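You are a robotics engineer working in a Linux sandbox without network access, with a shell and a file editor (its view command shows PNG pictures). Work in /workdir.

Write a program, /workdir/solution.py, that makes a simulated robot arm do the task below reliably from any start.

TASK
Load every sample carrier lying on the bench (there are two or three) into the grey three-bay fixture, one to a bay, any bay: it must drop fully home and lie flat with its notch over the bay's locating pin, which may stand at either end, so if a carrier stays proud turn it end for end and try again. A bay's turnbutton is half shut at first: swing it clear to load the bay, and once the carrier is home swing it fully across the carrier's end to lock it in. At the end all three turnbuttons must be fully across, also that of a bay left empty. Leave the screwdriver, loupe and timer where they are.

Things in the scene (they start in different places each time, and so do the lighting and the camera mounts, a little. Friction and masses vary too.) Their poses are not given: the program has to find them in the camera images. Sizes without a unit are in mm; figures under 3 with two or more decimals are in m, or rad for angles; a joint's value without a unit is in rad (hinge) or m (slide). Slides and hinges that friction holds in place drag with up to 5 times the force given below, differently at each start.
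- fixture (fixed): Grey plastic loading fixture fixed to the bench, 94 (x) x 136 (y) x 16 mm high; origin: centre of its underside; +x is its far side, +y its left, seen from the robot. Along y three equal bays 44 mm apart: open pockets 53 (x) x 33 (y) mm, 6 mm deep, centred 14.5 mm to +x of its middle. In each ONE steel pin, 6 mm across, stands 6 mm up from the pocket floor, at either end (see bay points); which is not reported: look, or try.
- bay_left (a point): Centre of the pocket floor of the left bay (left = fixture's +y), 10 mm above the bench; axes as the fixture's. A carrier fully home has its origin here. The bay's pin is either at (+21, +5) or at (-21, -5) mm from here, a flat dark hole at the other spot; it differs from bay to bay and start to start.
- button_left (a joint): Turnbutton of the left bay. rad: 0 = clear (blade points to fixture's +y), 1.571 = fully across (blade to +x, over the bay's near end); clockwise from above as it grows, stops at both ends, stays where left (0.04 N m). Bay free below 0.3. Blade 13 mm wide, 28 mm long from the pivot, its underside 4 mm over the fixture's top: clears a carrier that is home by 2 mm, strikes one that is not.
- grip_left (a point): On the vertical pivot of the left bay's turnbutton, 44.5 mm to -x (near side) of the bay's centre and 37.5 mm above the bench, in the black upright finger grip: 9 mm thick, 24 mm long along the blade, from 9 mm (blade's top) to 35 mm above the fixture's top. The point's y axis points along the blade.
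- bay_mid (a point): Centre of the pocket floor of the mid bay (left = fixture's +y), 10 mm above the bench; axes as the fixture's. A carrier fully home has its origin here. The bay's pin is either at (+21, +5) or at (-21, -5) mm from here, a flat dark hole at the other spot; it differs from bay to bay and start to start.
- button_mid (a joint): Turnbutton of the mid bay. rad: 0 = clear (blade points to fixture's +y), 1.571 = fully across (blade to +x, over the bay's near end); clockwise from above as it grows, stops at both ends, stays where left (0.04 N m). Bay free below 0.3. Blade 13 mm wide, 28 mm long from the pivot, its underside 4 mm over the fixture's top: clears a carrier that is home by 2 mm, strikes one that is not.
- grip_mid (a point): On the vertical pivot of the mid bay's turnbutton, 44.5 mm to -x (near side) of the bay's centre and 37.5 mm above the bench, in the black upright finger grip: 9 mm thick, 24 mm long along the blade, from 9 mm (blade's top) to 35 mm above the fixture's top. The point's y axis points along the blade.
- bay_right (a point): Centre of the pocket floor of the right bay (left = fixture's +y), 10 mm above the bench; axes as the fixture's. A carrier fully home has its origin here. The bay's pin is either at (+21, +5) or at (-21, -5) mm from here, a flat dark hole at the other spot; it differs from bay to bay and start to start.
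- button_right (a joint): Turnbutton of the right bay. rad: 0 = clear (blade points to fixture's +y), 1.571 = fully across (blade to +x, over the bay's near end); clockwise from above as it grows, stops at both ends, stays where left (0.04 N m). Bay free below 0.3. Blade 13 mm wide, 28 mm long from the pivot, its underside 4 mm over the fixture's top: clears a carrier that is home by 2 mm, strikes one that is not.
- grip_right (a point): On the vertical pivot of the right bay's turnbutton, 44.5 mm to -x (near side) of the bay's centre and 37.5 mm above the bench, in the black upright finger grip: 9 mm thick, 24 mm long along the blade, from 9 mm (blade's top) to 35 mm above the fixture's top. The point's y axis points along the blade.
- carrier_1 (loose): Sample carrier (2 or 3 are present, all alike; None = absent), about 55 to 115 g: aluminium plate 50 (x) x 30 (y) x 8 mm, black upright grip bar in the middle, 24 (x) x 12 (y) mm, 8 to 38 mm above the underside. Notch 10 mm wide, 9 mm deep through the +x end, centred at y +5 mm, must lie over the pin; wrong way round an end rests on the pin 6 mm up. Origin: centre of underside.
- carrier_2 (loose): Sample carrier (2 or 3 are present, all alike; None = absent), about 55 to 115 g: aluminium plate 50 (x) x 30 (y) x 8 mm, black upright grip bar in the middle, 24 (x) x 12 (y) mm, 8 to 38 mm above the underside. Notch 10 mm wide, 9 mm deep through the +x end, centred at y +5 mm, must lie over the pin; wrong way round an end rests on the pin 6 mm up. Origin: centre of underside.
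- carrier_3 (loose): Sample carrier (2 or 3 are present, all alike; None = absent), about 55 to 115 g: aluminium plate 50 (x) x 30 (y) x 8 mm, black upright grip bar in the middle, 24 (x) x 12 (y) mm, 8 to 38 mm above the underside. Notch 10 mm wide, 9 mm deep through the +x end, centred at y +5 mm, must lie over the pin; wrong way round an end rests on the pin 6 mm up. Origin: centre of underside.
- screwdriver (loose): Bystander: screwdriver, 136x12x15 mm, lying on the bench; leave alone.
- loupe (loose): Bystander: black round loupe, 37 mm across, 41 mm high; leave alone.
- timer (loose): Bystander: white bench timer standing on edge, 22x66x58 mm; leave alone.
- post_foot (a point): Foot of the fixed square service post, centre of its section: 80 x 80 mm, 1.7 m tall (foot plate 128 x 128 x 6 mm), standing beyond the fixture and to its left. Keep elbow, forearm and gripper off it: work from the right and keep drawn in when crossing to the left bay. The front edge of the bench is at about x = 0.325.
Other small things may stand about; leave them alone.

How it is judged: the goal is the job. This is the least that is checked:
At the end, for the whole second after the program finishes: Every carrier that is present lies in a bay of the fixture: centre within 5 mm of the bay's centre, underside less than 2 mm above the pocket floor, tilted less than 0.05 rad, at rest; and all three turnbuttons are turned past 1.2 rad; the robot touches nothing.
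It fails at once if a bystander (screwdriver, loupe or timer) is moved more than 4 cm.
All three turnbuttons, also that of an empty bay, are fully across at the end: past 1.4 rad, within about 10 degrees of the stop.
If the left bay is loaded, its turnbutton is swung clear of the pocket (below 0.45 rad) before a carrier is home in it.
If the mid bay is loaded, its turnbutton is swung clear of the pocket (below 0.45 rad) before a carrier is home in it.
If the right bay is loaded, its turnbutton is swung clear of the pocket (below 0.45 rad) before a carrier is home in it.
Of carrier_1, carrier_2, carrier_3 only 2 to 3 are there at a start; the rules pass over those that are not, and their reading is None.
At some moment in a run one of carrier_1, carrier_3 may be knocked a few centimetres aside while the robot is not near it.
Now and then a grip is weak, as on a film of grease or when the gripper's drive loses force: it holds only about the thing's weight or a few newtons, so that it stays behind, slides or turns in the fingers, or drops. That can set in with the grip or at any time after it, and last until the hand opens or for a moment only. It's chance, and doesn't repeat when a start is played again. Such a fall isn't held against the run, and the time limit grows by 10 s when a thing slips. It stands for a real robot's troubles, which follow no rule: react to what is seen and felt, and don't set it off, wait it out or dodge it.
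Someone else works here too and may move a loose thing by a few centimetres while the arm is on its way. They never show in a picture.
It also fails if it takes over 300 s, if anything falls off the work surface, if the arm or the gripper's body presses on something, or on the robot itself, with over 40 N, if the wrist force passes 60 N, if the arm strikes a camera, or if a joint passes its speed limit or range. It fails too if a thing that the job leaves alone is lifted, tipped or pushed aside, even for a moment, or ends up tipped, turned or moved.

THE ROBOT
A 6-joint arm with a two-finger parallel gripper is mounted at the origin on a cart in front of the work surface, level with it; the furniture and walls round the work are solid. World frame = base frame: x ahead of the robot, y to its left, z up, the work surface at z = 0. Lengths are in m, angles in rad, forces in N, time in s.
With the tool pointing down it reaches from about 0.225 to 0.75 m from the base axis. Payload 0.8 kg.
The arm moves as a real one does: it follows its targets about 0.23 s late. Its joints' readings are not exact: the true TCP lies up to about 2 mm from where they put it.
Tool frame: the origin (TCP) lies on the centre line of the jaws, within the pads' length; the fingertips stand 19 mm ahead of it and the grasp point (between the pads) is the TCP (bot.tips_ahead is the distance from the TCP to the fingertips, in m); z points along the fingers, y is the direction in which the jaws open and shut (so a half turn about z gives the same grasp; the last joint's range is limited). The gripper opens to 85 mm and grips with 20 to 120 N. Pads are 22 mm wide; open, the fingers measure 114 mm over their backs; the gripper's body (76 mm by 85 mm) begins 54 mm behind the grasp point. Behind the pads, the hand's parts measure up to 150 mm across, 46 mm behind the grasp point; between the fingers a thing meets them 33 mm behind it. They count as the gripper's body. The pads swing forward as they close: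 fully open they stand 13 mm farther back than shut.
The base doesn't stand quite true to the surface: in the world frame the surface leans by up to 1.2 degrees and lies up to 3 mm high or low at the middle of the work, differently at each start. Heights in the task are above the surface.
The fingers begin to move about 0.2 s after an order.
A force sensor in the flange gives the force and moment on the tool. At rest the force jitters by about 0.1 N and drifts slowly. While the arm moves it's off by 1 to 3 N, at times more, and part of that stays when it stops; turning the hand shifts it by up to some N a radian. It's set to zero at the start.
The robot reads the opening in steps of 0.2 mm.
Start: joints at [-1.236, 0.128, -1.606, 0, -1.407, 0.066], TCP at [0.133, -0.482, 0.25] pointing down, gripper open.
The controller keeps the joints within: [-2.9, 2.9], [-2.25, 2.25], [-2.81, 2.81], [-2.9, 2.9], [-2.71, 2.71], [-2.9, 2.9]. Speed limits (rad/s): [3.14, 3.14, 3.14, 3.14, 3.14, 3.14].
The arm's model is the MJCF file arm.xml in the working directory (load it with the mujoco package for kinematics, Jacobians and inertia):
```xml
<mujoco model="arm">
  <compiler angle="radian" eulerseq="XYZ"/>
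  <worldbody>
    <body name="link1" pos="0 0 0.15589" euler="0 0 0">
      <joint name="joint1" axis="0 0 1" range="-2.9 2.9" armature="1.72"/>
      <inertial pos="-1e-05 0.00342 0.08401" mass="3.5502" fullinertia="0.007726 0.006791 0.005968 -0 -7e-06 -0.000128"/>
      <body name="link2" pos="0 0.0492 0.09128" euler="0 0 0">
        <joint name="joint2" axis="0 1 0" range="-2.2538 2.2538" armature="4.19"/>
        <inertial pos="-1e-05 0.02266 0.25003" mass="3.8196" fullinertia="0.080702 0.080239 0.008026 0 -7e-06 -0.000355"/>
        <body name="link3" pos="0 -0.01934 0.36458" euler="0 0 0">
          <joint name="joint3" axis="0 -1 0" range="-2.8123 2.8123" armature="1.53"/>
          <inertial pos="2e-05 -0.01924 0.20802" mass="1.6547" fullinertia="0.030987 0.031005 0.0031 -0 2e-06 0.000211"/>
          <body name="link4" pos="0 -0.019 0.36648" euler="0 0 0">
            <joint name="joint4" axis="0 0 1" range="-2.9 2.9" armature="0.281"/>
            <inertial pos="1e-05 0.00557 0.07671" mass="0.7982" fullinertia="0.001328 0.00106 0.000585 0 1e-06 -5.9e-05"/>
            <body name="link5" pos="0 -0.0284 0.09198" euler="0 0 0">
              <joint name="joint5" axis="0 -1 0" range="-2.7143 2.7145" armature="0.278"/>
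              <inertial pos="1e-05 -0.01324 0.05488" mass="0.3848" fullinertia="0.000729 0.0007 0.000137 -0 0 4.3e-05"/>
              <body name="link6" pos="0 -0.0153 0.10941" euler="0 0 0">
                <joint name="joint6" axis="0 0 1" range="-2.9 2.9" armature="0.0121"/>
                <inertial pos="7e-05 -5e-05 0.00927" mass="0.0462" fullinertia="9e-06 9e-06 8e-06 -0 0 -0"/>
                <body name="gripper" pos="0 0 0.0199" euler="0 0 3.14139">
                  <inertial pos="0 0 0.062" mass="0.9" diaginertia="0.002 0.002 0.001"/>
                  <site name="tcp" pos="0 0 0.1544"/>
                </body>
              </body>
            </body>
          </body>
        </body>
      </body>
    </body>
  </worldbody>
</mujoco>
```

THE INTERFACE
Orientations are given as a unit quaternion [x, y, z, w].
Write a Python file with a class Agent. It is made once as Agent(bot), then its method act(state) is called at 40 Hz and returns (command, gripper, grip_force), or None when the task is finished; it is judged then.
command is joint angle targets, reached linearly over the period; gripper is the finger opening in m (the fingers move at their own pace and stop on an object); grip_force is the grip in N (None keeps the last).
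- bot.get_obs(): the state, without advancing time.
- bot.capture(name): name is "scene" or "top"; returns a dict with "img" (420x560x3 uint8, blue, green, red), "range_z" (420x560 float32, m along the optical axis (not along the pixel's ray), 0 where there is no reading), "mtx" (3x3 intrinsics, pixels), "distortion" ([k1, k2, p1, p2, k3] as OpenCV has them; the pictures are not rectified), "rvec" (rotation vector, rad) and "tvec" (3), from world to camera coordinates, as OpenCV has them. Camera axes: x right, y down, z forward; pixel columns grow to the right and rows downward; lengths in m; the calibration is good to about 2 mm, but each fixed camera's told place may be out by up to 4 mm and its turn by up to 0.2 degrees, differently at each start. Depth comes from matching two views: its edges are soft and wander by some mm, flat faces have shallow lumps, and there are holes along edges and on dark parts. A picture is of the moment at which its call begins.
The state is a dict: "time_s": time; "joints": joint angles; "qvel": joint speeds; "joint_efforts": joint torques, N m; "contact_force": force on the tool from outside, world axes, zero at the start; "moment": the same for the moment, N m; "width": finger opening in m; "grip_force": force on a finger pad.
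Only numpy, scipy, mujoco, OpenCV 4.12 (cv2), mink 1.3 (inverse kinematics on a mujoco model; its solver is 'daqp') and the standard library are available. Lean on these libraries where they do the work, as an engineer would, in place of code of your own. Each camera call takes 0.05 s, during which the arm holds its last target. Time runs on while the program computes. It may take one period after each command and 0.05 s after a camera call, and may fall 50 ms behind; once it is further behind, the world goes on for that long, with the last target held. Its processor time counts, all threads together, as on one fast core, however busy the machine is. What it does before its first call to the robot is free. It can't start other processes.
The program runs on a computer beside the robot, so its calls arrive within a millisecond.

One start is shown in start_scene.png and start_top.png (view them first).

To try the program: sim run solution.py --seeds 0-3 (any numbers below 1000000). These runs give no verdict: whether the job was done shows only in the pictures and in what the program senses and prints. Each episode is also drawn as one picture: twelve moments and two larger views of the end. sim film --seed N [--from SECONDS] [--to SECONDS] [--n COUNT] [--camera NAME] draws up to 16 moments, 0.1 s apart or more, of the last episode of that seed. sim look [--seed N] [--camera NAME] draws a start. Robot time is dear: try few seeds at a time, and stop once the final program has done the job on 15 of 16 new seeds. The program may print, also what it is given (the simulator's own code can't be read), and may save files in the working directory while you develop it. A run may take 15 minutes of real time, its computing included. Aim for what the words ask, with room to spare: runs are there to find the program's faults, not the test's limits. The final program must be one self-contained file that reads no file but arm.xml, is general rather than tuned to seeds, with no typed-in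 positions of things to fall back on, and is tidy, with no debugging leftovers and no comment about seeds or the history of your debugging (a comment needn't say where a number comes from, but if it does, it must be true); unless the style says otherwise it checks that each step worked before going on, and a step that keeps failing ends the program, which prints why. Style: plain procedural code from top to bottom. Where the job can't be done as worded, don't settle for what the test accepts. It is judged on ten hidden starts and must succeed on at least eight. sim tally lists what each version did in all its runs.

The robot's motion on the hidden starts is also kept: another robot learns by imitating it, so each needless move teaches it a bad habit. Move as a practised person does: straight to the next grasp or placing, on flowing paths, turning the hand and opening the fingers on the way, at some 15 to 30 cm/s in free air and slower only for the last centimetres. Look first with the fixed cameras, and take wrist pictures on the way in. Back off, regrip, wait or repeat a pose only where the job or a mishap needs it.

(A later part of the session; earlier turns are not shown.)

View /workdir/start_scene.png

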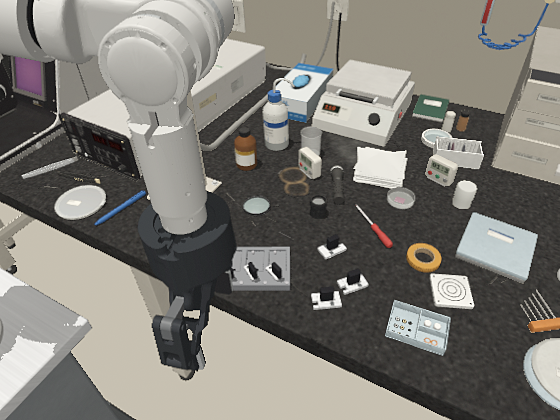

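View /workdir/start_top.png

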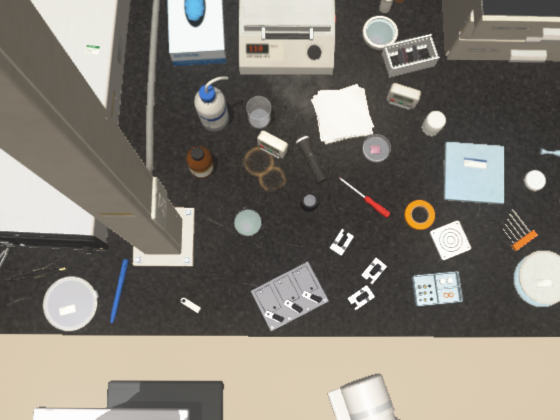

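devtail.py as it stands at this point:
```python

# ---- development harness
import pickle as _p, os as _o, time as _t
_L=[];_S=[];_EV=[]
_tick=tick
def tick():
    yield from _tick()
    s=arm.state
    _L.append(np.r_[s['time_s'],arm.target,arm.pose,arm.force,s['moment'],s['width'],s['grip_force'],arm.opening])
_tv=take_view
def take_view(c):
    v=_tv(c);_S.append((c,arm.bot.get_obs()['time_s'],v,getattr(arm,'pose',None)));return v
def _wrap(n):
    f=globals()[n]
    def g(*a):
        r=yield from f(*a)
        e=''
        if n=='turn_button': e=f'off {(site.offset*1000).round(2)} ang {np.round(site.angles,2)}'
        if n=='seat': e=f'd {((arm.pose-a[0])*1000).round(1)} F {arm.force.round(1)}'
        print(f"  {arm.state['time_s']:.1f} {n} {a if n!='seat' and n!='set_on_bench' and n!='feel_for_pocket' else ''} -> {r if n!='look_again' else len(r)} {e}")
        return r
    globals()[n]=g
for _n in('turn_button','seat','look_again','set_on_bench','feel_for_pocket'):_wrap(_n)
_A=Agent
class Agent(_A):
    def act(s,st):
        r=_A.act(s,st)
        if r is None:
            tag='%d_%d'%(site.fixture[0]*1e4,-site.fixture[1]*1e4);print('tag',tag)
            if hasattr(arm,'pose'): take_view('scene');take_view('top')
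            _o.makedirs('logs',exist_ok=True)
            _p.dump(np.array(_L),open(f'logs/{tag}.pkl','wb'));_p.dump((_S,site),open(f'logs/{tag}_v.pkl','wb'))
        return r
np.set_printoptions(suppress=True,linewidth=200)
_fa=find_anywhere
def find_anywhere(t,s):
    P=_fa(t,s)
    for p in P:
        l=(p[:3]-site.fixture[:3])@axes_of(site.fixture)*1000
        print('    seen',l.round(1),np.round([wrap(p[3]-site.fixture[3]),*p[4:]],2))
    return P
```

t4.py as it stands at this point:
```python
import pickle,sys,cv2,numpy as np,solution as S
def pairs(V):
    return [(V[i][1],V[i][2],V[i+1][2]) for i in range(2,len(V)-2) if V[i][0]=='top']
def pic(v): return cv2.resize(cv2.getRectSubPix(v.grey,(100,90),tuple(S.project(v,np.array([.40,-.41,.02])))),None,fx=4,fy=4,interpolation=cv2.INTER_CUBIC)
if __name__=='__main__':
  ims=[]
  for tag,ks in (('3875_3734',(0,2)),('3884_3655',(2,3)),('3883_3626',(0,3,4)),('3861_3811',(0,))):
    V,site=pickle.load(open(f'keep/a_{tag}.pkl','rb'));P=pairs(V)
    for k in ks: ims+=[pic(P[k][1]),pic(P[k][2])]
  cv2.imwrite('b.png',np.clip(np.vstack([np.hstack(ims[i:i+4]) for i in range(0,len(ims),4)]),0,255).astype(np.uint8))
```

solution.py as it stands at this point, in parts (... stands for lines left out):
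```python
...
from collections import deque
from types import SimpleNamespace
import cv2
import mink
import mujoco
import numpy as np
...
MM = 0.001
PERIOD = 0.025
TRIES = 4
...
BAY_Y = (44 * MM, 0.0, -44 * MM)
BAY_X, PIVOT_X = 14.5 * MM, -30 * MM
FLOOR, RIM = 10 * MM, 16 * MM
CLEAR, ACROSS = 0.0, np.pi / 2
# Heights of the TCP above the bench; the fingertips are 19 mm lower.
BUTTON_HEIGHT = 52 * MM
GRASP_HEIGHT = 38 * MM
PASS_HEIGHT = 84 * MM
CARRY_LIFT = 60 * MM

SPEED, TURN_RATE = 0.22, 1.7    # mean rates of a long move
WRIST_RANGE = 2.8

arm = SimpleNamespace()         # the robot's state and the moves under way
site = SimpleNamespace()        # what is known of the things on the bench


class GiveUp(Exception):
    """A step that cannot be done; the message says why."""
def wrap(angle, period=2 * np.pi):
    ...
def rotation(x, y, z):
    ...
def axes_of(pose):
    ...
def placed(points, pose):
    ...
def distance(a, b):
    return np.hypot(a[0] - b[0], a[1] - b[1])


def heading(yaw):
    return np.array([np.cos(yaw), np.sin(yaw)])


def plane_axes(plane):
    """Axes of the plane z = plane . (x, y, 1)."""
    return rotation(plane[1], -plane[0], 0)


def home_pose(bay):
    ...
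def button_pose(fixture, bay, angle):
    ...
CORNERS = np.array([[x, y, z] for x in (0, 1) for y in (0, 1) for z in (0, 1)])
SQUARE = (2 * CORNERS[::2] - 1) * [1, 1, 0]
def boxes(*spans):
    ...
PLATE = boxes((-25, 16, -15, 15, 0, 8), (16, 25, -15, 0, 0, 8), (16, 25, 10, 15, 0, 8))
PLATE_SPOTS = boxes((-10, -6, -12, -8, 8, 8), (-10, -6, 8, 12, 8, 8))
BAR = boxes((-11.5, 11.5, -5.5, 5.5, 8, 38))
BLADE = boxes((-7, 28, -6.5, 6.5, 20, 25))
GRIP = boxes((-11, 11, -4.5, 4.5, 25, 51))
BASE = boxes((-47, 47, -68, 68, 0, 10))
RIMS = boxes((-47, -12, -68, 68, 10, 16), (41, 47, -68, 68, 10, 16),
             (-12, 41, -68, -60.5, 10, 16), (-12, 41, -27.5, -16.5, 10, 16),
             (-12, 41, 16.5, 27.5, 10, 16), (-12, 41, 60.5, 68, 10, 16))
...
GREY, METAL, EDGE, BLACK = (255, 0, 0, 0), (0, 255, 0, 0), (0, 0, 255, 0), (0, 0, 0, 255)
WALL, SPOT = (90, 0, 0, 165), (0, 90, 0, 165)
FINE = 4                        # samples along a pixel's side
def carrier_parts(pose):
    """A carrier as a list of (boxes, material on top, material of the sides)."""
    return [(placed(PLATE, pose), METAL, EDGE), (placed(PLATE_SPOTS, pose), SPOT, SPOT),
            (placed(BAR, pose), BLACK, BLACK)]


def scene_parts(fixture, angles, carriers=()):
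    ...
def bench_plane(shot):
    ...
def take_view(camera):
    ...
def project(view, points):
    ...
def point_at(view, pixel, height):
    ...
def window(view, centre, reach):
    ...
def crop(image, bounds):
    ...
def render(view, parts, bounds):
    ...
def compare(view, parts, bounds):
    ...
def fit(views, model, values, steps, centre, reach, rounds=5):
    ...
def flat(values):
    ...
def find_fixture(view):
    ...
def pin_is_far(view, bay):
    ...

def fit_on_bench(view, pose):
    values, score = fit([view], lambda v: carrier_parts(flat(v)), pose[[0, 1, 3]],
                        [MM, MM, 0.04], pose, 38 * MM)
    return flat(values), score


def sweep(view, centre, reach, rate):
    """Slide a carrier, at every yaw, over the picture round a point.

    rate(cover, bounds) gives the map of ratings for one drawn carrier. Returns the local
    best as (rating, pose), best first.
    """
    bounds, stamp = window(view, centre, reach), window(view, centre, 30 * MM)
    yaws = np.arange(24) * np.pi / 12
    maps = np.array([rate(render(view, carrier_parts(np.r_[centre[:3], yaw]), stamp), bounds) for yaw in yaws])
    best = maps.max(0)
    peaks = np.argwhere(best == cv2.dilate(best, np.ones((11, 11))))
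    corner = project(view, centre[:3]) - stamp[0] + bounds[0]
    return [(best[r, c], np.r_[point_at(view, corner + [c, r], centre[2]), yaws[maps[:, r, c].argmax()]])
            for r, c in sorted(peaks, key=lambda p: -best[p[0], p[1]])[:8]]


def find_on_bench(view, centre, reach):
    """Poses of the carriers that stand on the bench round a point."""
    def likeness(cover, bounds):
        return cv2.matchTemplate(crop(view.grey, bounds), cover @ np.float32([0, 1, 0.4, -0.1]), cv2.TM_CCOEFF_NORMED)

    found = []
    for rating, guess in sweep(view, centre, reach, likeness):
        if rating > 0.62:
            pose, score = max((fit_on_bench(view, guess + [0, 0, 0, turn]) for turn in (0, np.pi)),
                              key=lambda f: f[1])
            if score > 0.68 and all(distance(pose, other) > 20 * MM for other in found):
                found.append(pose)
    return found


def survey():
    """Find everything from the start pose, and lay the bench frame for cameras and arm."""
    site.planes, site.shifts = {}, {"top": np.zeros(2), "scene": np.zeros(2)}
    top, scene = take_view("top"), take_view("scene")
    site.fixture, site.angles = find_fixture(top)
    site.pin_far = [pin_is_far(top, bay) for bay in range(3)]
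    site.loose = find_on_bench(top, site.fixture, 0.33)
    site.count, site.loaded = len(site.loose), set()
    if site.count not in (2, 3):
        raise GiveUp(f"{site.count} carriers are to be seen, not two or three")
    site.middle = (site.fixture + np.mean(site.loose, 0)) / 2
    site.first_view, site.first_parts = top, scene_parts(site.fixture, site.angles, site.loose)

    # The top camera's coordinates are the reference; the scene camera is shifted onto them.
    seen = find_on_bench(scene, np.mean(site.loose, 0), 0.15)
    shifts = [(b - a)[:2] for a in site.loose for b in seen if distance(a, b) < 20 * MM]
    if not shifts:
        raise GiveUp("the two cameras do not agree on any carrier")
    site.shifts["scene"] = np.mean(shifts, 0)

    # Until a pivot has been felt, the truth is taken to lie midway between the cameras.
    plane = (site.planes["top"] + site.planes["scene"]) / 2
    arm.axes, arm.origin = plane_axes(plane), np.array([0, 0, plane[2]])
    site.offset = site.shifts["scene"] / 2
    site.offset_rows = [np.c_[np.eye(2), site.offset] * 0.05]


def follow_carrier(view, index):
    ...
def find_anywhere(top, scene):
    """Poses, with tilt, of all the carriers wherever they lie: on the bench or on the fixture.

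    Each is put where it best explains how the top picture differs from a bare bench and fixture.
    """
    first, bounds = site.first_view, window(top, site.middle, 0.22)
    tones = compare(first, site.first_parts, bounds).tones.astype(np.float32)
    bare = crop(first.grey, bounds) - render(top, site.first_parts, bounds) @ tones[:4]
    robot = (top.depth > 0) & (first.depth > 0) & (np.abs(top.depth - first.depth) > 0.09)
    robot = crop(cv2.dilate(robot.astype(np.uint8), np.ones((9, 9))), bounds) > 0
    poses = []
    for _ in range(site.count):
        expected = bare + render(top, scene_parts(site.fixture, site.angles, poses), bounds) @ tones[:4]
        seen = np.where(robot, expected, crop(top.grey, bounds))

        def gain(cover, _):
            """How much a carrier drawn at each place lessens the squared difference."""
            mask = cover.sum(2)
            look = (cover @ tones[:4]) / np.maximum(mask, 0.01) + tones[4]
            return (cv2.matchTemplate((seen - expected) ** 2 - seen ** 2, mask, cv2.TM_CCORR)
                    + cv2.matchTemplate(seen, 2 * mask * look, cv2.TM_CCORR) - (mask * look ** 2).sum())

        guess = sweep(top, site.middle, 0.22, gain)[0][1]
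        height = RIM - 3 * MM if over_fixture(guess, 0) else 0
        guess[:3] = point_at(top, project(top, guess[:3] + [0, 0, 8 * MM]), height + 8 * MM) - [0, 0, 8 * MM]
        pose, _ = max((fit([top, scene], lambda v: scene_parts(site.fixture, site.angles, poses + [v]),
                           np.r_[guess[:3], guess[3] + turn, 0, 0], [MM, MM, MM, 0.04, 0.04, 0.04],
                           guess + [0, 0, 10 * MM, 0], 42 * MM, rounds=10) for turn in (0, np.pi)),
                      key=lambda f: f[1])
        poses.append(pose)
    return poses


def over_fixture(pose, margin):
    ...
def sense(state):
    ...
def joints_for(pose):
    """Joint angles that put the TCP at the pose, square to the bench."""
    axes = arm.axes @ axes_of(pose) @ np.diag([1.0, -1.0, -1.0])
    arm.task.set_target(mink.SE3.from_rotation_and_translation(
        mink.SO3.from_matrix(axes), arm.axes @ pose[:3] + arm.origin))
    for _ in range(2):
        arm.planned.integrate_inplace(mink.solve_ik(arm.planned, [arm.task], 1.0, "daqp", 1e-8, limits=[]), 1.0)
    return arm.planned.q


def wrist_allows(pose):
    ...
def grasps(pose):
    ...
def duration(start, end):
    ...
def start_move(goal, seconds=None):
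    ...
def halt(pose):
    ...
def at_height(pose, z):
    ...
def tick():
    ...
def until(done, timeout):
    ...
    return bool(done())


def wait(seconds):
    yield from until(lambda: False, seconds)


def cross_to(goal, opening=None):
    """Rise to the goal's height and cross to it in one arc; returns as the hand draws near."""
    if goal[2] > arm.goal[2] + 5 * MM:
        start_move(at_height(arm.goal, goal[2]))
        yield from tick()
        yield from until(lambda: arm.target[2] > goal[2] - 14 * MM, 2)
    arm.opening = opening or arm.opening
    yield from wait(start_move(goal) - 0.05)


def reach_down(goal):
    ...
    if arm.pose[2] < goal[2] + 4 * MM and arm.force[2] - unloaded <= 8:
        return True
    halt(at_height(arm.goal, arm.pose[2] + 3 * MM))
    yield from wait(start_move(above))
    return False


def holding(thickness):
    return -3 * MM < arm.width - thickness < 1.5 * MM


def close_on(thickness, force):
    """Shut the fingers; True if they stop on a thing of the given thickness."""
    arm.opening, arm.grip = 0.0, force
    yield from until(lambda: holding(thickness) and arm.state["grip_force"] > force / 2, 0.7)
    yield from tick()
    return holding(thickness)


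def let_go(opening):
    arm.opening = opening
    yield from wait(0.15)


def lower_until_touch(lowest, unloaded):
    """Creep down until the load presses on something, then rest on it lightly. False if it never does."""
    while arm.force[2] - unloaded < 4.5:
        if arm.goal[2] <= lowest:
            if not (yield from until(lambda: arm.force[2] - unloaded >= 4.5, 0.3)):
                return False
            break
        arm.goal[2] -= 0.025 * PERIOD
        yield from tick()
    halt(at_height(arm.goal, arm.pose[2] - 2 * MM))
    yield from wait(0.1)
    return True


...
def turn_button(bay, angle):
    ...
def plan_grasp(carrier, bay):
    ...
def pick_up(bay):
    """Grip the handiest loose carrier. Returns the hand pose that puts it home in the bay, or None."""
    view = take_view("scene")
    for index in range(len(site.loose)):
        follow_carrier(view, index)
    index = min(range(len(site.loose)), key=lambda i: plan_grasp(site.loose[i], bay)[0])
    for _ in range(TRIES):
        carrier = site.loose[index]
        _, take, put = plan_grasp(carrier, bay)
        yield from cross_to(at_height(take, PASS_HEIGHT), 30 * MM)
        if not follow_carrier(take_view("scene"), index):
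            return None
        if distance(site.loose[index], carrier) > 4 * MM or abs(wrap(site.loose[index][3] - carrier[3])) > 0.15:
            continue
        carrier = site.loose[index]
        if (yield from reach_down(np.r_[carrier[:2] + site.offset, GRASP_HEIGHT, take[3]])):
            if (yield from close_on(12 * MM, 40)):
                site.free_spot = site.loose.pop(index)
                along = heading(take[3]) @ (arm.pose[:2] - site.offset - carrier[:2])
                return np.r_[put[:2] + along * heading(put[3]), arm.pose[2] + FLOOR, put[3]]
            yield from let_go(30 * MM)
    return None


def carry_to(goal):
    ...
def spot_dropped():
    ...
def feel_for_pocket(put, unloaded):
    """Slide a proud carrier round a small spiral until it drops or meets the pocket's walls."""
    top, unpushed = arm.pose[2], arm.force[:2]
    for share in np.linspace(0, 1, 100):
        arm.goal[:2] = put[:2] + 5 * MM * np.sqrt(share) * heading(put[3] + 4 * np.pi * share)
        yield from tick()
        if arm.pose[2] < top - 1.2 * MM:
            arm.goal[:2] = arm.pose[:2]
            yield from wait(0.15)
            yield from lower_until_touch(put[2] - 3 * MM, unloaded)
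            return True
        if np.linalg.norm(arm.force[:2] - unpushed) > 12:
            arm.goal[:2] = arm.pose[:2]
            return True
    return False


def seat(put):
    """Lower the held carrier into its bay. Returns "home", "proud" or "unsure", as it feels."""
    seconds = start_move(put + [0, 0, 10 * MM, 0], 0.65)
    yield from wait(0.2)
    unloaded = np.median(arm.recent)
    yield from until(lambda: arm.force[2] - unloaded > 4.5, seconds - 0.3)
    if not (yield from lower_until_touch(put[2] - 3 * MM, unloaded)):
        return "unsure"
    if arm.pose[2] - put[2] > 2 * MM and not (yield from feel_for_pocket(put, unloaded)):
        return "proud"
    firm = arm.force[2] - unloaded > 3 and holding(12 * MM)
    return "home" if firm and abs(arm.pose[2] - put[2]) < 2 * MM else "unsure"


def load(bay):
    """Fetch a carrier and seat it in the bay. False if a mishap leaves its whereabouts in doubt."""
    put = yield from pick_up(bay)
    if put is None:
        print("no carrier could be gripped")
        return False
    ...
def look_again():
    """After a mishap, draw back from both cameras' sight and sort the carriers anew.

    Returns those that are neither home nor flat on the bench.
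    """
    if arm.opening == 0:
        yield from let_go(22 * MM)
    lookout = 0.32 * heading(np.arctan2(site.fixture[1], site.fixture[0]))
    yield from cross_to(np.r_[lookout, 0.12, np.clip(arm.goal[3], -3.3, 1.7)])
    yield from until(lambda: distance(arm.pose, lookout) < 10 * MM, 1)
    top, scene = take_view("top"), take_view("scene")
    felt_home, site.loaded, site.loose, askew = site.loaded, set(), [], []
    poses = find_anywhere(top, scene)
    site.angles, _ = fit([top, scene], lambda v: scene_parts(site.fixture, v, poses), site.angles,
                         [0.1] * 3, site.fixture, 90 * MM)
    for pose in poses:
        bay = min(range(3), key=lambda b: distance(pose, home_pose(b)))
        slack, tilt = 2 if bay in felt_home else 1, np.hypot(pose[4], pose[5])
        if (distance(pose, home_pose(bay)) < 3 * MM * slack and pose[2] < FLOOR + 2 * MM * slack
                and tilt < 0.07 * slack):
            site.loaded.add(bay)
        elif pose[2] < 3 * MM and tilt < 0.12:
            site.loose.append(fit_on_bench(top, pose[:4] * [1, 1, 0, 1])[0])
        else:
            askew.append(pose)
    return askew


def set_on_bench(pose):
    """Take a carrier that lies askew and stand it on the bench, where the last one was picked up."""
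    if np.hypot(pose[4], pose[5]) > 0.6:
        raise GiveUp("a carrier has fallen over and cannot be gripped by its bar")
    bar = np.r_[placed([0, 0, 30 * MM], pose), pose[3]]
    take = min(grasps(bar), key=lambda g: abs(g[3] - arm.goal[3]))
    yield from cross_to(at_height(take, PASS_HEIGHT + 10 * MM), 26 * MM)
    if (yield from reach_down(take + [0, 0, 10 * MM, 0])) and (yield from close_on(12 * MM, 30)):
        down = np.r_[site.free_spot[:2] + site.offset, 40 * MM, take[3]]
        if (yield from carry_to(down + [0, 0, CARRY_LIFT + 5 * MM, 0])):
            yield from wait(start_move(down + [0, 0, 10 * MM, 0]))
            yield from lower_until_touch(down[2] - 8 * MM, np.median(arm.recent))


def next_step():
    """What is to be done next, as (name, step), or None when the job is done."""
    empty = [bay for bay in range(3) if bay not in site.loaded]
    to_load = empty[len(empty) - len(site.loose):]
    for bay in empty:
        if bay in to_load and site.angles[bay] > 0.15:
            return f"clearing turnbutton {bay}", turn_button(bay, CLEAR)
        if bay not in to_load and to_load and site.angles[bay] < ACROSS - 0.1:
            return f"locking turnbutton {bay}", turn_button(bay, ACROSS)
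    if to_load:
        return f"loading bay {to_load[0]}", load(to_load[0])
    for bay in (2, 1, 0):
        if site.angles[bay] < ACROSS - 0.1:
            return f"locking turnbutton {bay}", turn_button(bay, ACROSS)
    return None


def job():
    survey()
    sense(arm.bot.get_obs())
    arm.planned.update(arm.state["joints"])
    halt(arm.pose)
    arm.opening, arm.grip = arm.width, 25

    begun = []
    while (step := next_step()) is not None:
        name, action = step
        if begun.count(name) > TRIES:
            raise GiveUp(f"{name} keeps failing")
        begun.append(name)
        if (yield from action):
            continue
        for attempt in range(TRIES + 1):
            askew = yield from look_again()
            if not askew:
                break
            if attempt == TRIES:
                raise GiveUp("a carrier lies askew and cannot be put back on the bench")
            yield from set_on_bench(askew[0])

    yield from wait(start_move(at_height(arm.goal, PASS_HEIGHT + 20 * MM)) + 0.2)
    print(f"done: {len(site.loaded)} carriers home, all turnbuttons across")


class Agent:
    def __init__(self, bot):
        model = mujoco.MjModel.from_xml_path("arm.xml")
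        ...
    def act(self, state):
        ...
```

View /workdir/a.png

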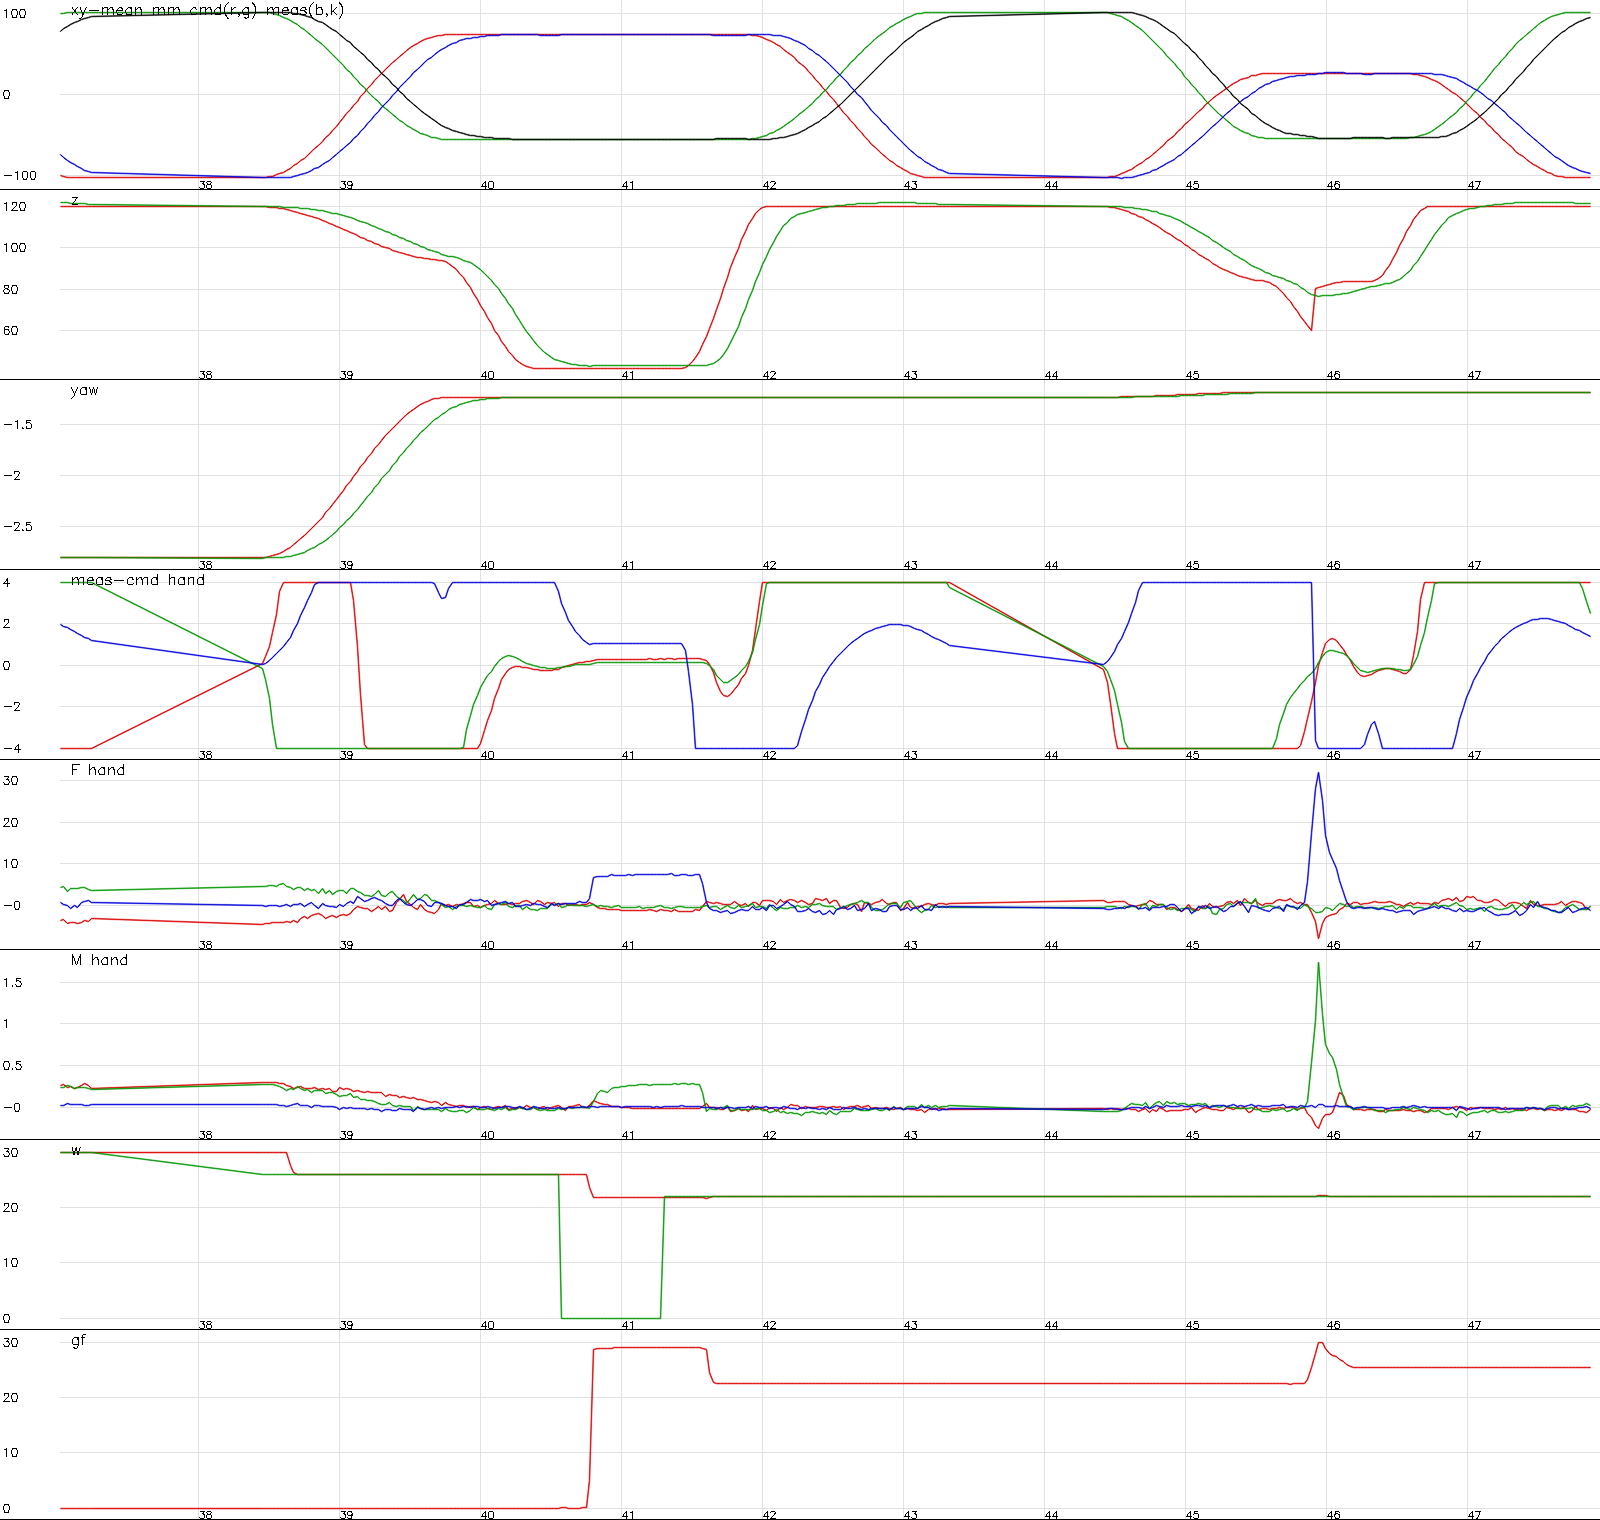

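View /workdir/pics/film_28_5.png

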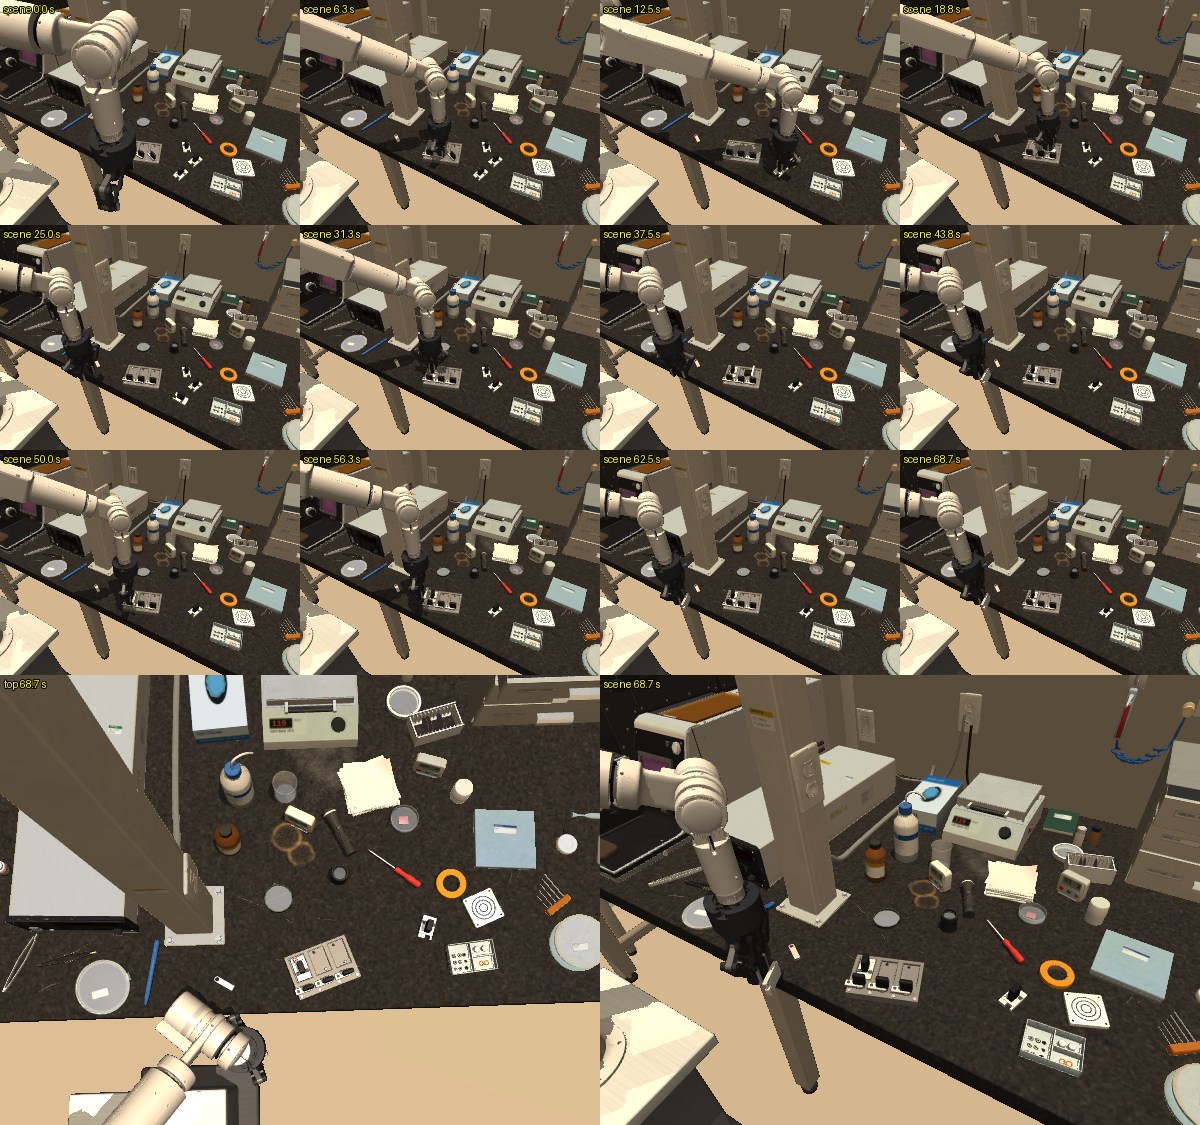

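```bash
cd /workdir; python pl.py logs/3884_3655.pkl 25 32 a.png; python - <<'E'
s=open('solution.py').read()
def rep(a,b):
    global s
    assert s.count(a)==1,a
    s=s.replace(a,b)
def between(a,b,new):
    global s
    i=s.index(a);j=s.index(b,i);s=s[:i]+new+s[j:]
rep("""WRIST_RANGE = 2.8
""","""WRIST_RANGE = 2.8
TOPPLED_ROLL = 1.75             # of a carrier that lies on its long edge
LEAN = 0.72                     # of the hand, to either side, when it rights one
""")
rep('''def plane_axes(plane):''','''def tilt_of(pose):
    return np.linalg.norm(pose[4:])


def toppled(pose):
    return tilt_of(pose) > 1.0


def plane_axes(plane):''')
rep('''material of the sides)."""
''','''material of the sides)."""
    if toppled(pose):
        return [(placed(PLATE, pose), METAL, METAL), (placed(BAR, pose), BLACK, BLACK)]
''')
between("def sweep(","def find_on_bench",'''def sweep(view, centre, reach, rate):
    """Slide a carrier, as high and as tilted as the centre pose, over the picture at every yaw.

    rate(cover, bounds) gives the map of ratings for one drawn carrier. Returns the highest
    peaks as (rating, pose), best first.
    """
    bounds, stamp = window(view, centre, reach), window(view, centre, (40 if toppled(centre) else 30) * MM)
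    turned = [np.r_[centre[:3], yaw, centre[4:]] for yaw in np.arange(24) * np.pi / 12]
    maps = np.array([rate(render(view, carrier_parts(pose), stamp), bounds) for pose in turned])
    best = maps.max(0)
    peaks = np.argwhere(best == cv2.dilate(best, np.ones((11, 11))))
    corner = project(view, centre[:3]) - stamp[0] + bounds[0]
    return [(best[r, c], np.r_[point_at(view, corner + [c, r], centre[2]), turned[maps[:, r, c].argmax()][3:]])
            for r, c in sorted(peaks, key=lambda p: -best[p[0], p[1]])[:8]]


''')
between("        guess = sweep(top","        poses.append(pose)",'''        postures = np.r_[site.middle, 0, 0], np.r_[site.middle[:2], 15 * MM, 0, TOPPLED_ROLL, 0]
        _, guess = max((sweep(top, posture, 0.22, gain)[0] for posture in postures), key=lambda peak: peak[0])
        if over_fixture(guess, 0):
            guess[:3] = point_at(top, project(top, guess[:3]), guess[2] + (FLOOR + RIM) / 2)
        end_for_end = guess * [1, 1, 1, 1, -1, 1] + [0, 0, 0, np.pi, 0, 0]
        pose, _ = max((fit([top, scene], lambda v: scene_parts(site.fixture, site.angles, poses + [v]), start,
                           [MM, MM, MM, 0.04, 0.04, 0.04], placed([0, 0, 12 * MM], guess), 42 * MM, rounds=10)
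                       for start in (guess, end_for_end)), key=lambda f: f[1])
        if any(distance(pose, other) < 10 * MM for other in poses):
            raise GiveUp("a carrier is nowhere to be seen")
''')
rep("""    site.middle = (""","""    site.spots = list(site.loose)
    site.middle = (""")
rep("site.free_spot = site.loose.pop(index)","site.loose.pop(index)")
rep('''square to the bench."""
    axes = arm.axes @ axes_of(pose) @ np''','''square to the bench but for the hand's lean."""
    axes = arm.axes @ axes_of(pose) @ rotation(0, arm.lean, 0) @ np''')
rep("""def cross_to(""",'''def lean_to(angle):
    """Tip the hand about the line along which the jaws shut."""
    start, periods = arm.lean, round((0.3 + abs(angle - arm.lean) / 0.9) / PERIOD)
    for share in np.sin(np.linspace(0, np.pi / 2, periods)) ** 2:
        arm.lean = start + share * (angle - start)
        yield from tick()


def cross_to(''')
rep("arm.opening, arm.grip = arm.width, 25","arm.opening, arm.grip, arm.lean = arm.width, 25, 0.0")
between("def holding(","def close_on",'''def holding():
    return -3 * MM < arm.width - arm.thickness < 1.5 * MM


''')
rep("    arm.opening, arm.grip = 0.0, force","    arm.opening, arm.grip, arm.thickness = 0.0, force, thickness")
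import re
s=re.sub(r"holding\((thickness|\d+ \* MM)\)","holding()",s)
between("def let_go","def lower_until",'''def let_go():
    arm.opening = max(arm.width + 11 * MM, 22 * MM)
    yield from wait(0.15)


''')
s=re.sub(r"let_go\(\d+ \* MM\)","let_go()",s)
between("def seat(","def load(",'''def seat(put):
    """Lower the held carrier into its bay. Returns "home", "proud" or "unsure", as it feels."""
    unloaded = np.median(arm.recent)
    seconds = start_move(put + [0, 0, 10 * MM, 0], 0.65)
    yield from until(lambda: arm.force[2] - unloaded > TOUCH or not holding(), seconds - 0.1)
    if not (yield from lower_until_touch(put[2] - 3 * MM, unloaded, holding)):
        return "unsure"
    proud_by = arm.pose[2] - put[2]
    if proud_by > 2 * MM and not (yield from feel_for_pocket(put, unloaded)):
        return "proud" if proud_by < 8 * MM and holding() else "unsure"
    firm = arm.force[2] - unloaded > 3 and holding()
    return "home" if firm and abs(arm.pose[2] - put[2]) < 2 * MM else "unsure"


''')
between("def lower_until_touch","# ------",'''def lower_until_touch(lowest, unloaded, safe=lambda: True):
    """Creep down, while safe() holds, onto whatever is below and rest on it lightly. True if it is met."""
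    def touching():
        return arm.force[2] - unloaded > TOUCH

    while safe() and not touching() and arm.goal[2] > lowest:
        arm.goal[2] -= CREEP * PERIOD
        yield from tick()
    yield from until(lambda: touching() or not safe(), 0.3)
    if not safe():
        halt(at_height(arm.goal, arm.pose[2] + 3 * MM))
        return False
    if not touching():
        return False
    halt(at_height(arm.goal, arm.pose[2] - 2 * MM))
    yield from wait(0.1)
    return True


''')
rep("WRIST_RANGE = 2.8\n","CREEP = 0.025                   # speed at which a surface is approached\nTOUCH = 4.5                     # upward force that counts as meeting it\nWRIST_RANGE = 2.8\n")
rep("yield from lower_until_touch(put[2] - 3 * MM, unloaded)\n            return True","yield from lower_until_touch(put[2] - 3 * MM, unloaded, holding)\n            return True")
between("    site.angles, _ = fit([top, scene]","    for pose in poses:",'''    angles, _ = fit([top, scene], lambda v: scene_parts(site.fixture, v, poses), site.angles,
                    [0.1] * 3, site.fixture, 90 * MM)
    site.angles = np.where(np.abs(angles - site.angles) > 0.15, np.clip(angles, CLEAR, ACROSS), site.angles)
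''')
rep("2 if bay in felt_home else 1, np.hypot(pose[4], pose[5])","2 if bay in felt_home else 1, tilt_of(pose)")
rep("tilt < 0.07 * slack","tilt < 0.08 * slack")
between("def set_on_bench","def next_step",'''def free_spot(askew):
    """Of the places where the carriers first stood, the one with most room round it."""
    others = site.loose + askew[1:] + [button_pose(site.fixture, 2, CLEAR)]
    return max(site.spots, key=lambda spot: min(distance(spot, other) for other in others))


def set_down(hand):
    """Carry the held carrier to a hand pose over the bench and rest it there; True if still held."""
    if not (yield from carry_to(hand + [0, 0, CARRY_LIFT + 5 * MM, 0])):
        return False
    yield from wait(start_move(hand + [0, 0, 10 * MM, 0], 0.8))
    yield from lower_until_touch(hand[2] - 8 * MM, np.median(arm.recent), holding)
    return holding()


def stand_on_bench(pose, spot):
    """Take a carrier that stands askew by its bar and stand it flat on the spot."""
    bar = np.r_[placed([0, 0, 30 * MM], pose), pose[3]]
    take = min(grasps(bar), key=lambda g: abs(g[3] - arm.goal[3]))
    yield from cross_to(at_height(take, PASS_HEIGHT + 10 * MM), 26 * MM)
    if (yield from reach_down(take + [0, 0, 10 * MM, 0])) and (yield from close_on(12 * MM, 30)):
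        yield from set_down(np.r_[spot[:2] + site.offset, 40 * MM, take[3]])


def right_on_bench(pose, spot):
    """Lay a toppled carrier on the spot by its bar, then take the plate's ends and roll it upright."""
    pointing = axes_of(pose)[:, 2]
    bar = np.r_[placed([0, 0, 27 * MM], pose), np.arctan2(pointing[1], pointing[0])]
    take = min(grasps(bar), key=lambda g: abs(g[3] - arm.goal[3]))
    side = np.sign(np.cos(take[3] - bar[3]))
    tips = arm.bot.tips_ahead
    yield from cross_to(at_height(take, PASS_HEIGHT + 10 * MM), 34 * MM)
    if not (yield from reach_down(take + [0, 0, tips + 2 * MM, 0])):
        return
    if (yield from lower_until_touch(take[2] + tips - 8 * MM, np.median(arm.recent))):
        yield from wait(start_move(at_height(arm.goal, arm.pose[2] + 2 * MM)))
    if not (yield from close_on(23.5 * MM, 30)):
        return

    # With the jaws on a line from the arm's base, leaning keeps the wrist clear of its singularity.
    across = np.r_[spot[:2], tips + 4 * MM, np.arctan2(spot[1], spot[0]) + np.pi / 2]
    if not (yield from set_down(min(grasps(across), key=lambda g: abs(g[3] - take[3])))):
        return
    arm.opening = 62 * MM
    yield from wait(0.4)
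    plate = np.r_[arm.goal[:2] - side * 15 * MM * heading(arm.goal[3]), tips + 9 * MM, arm.goal[3]]
    start_move(plate)
    yield from lean_to(side * LEAN)
    if (yield from close_on(50 * MM, 30)):
        yield from wait(start_move(plate + [0, 0, 10 * MM, 0]) / 2)
        yield from lean_to(-side * LEAN)
        yield from wait(start_move(plate) + 0.1)
    arm.opening = 66 * MM
    yield from wait(0.5)
    yield from wait(start_move(at_height(plate, PASS_HEIGHT)))
    yield from lean_to(0.0)


def recover():
    """Get every carrier either home or flat on the bench, and know where it is."""
    askew = yield from look_again()
    for _ in range(TRIES):
        if askew:
            print("a carrier lies askew: putting it back on the bench")
            put_back = right_on_bench if toppled(askew[0]) else stand_on_bench
            yield from put_back(askew[0], free_spot(askew))
            askew = yield from look_again()
    if askew:
        raise GiveUp("a carrier lies askew and cannot be put back on the bench")


''')
between("        if (yield from action):","\n    yield from wait(start_move(at_height(arm.goal, PASS_HEIGHT + 20",'''        if not (yield from action):
            yield from recover()
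''')
open('solution.py','w').write(s)
d=open('devtail.py').read().replace("'set_on_bench','feel","'stand_on_bench','right_on_bench','feel").replace("a if n!='seat' and n!='set_on_bench' and n!='feel_for_pocket' else ''","a if n=='turn_button' else ''")
open('devtail.py','w').write(d)
E
cat > t5.py <<'E'
from t4 import *
import time,glob
np.set_printoptions(suppress=True,linewidth=200)
for tag,ks in (('3875_3734',(0,1,2,3)),('3884_3655',(0,1,2)),('3883_3626',(0,1,2,3,4,5)),('3861_3811',(0,1,2))):
    V,site=pickle.load(open(f'keep/a_{tag}.pkl','rb'));P=pairs(V);S.site.__dict__.update(site.__dict__)
    S.site.angles=np.array([1.57*(site.count==2),0,0])
    for k in ks:
        t=time.time();R=S.find_anywhere(*P[k][1:]);print(tag,k,round(time.time()-t,2))
        for p in R: print('     ',((p[:3]-site.fixture[:3])@S.axes_of(site.fixture)*1000).round(1),np.round([S.wrap(p[3]-site.fixture[3]),*p[4:]],2))
E
python t5.py
```

View /workdir/a.png

```text
3875_3734 0 0.46
      [   6.7 -189.5    0.7] [-0.23  0.   -0.01]
      [  8.7 -39.8  15.4] [-0.22  0.1   0.11]
3875_3734 1 0.4
      [ -58.2 -141.3   -0.5] [-0.19  0.   -0.01]
      [   6.8 -189.5    0.6] [-0.23  0.   -0.01]
3875_3734 2 0.61
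      [ 12.3 -86.6  19.6] [ 2.96 -1.8   0.02]
      [14.6  0.1 10.6] [0.02 0.01 0.01]
3875_3734 3 0.61
      [ 12.5 -86.7  19.2] [-0.16  1.79 -0.05]
      [14.5  0.1 10.7] [0.02 0.01 0.01]
3884_3655 0 0.8
      [  55.8 -161.7   -0.1] [-2.94  0.01  0.01]
      [  -4.5 -197.7   -0.4] [2.45 0.01 0.01]
      [  5.2 -22.6  14.4] [ 1.13 -0.04 -0.  ]
3884_3655 1 0.55
      [ -68.2 -147.5   -1.3] [ 1.14 -0.   -0.01]
      [  55.8 -161.7   -0.1] [-2.94  0.01  0.01]
      [  -4.5 -197.7   -0.3] [2.45 0.01 0.01]
3884_3655 2 0.99
      [  -4.5 -197.8   -0.6] [2.45 0.01 0.01]
      [ 14.8 -40.5  22.3] [ 0.11 -1.64  0.09]
      [13.5 43.8  9.7] [ 0.01  0.03 -0.01]
3883_3626 0 0.7
      [ -63.8 -137.5   -0.3] [-0.24  0.   -0.01]
      [   4.3 -197.5    0.1] [ 1.46 -0.01  0.01]
      [24.4 33.8 16.1] [2.56 0.09 0.12]
3883_3626 1 0.54
      [  64.1 -149.4   -0.2] [2.58 0.01 0.01]
      [ -63.8 -137.5   -0.4] [-0.24  0.   -0.01]
      [   4.4 -197.6   -0.1] [ 1.46 -0.01  0.01]
3883_3626 2 0.92
      [   4.7 -200.9   -0. ] [ 1.43 -0.01  0.01]
      [ -11.  -159.4    0. ] [ 0.07 -0.02 -0.01]
      [15.6 43.6  9.9] [-3.13 -0.    0.03]
3883_3626 3 1.07
      [ 14.7 -47.2  25.8] [ 2.92  1.64 -0.  ]
      [15.6 43.6 10. ] [-3.13 -0.    0.03]
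      [14.3  2.7 11.4] [ 0.04  0.04 -0.  ]
3883_3626 4 1.18
      [14.7  2.   9.4] [ 0.01  0.01 -0.  ]
      [15.6 43.5 10. ] [-3.13  0.    0.03]
      [ 14.5 -45.1  13.1] [3.1  0.21 0.  ]
3883_3626 5 1.05
      [   5.6 -201.1   -0.2] [3.11 0.01 0.02]
      [14.6  1.9  9.4] [0.01 0.   0.  ]
      [15.6 43.5 10.2] [-3.13 -0.    0.03]
3861_3811 0 0.58
      [ -52.2 -131.4   -0.8] [-2.79  0.    0.01]
      [ 19.  -45.5  15.7] [ 0.76  0.01 -0.  ]
3861_3811 1 0.57
      [-20.  -85.1  -0.6] [-3.06  0.01  0.01]
      [   0.4 -190.7   -0.2] [ 0.78 -0.   -0.01]
3861_3811 2 0.66
      [ 15.6 -43.6   9.8] [0.   0.01 0.01]
      [13.8 -0.2  9.6] [0.01 0.01 0.01]
```

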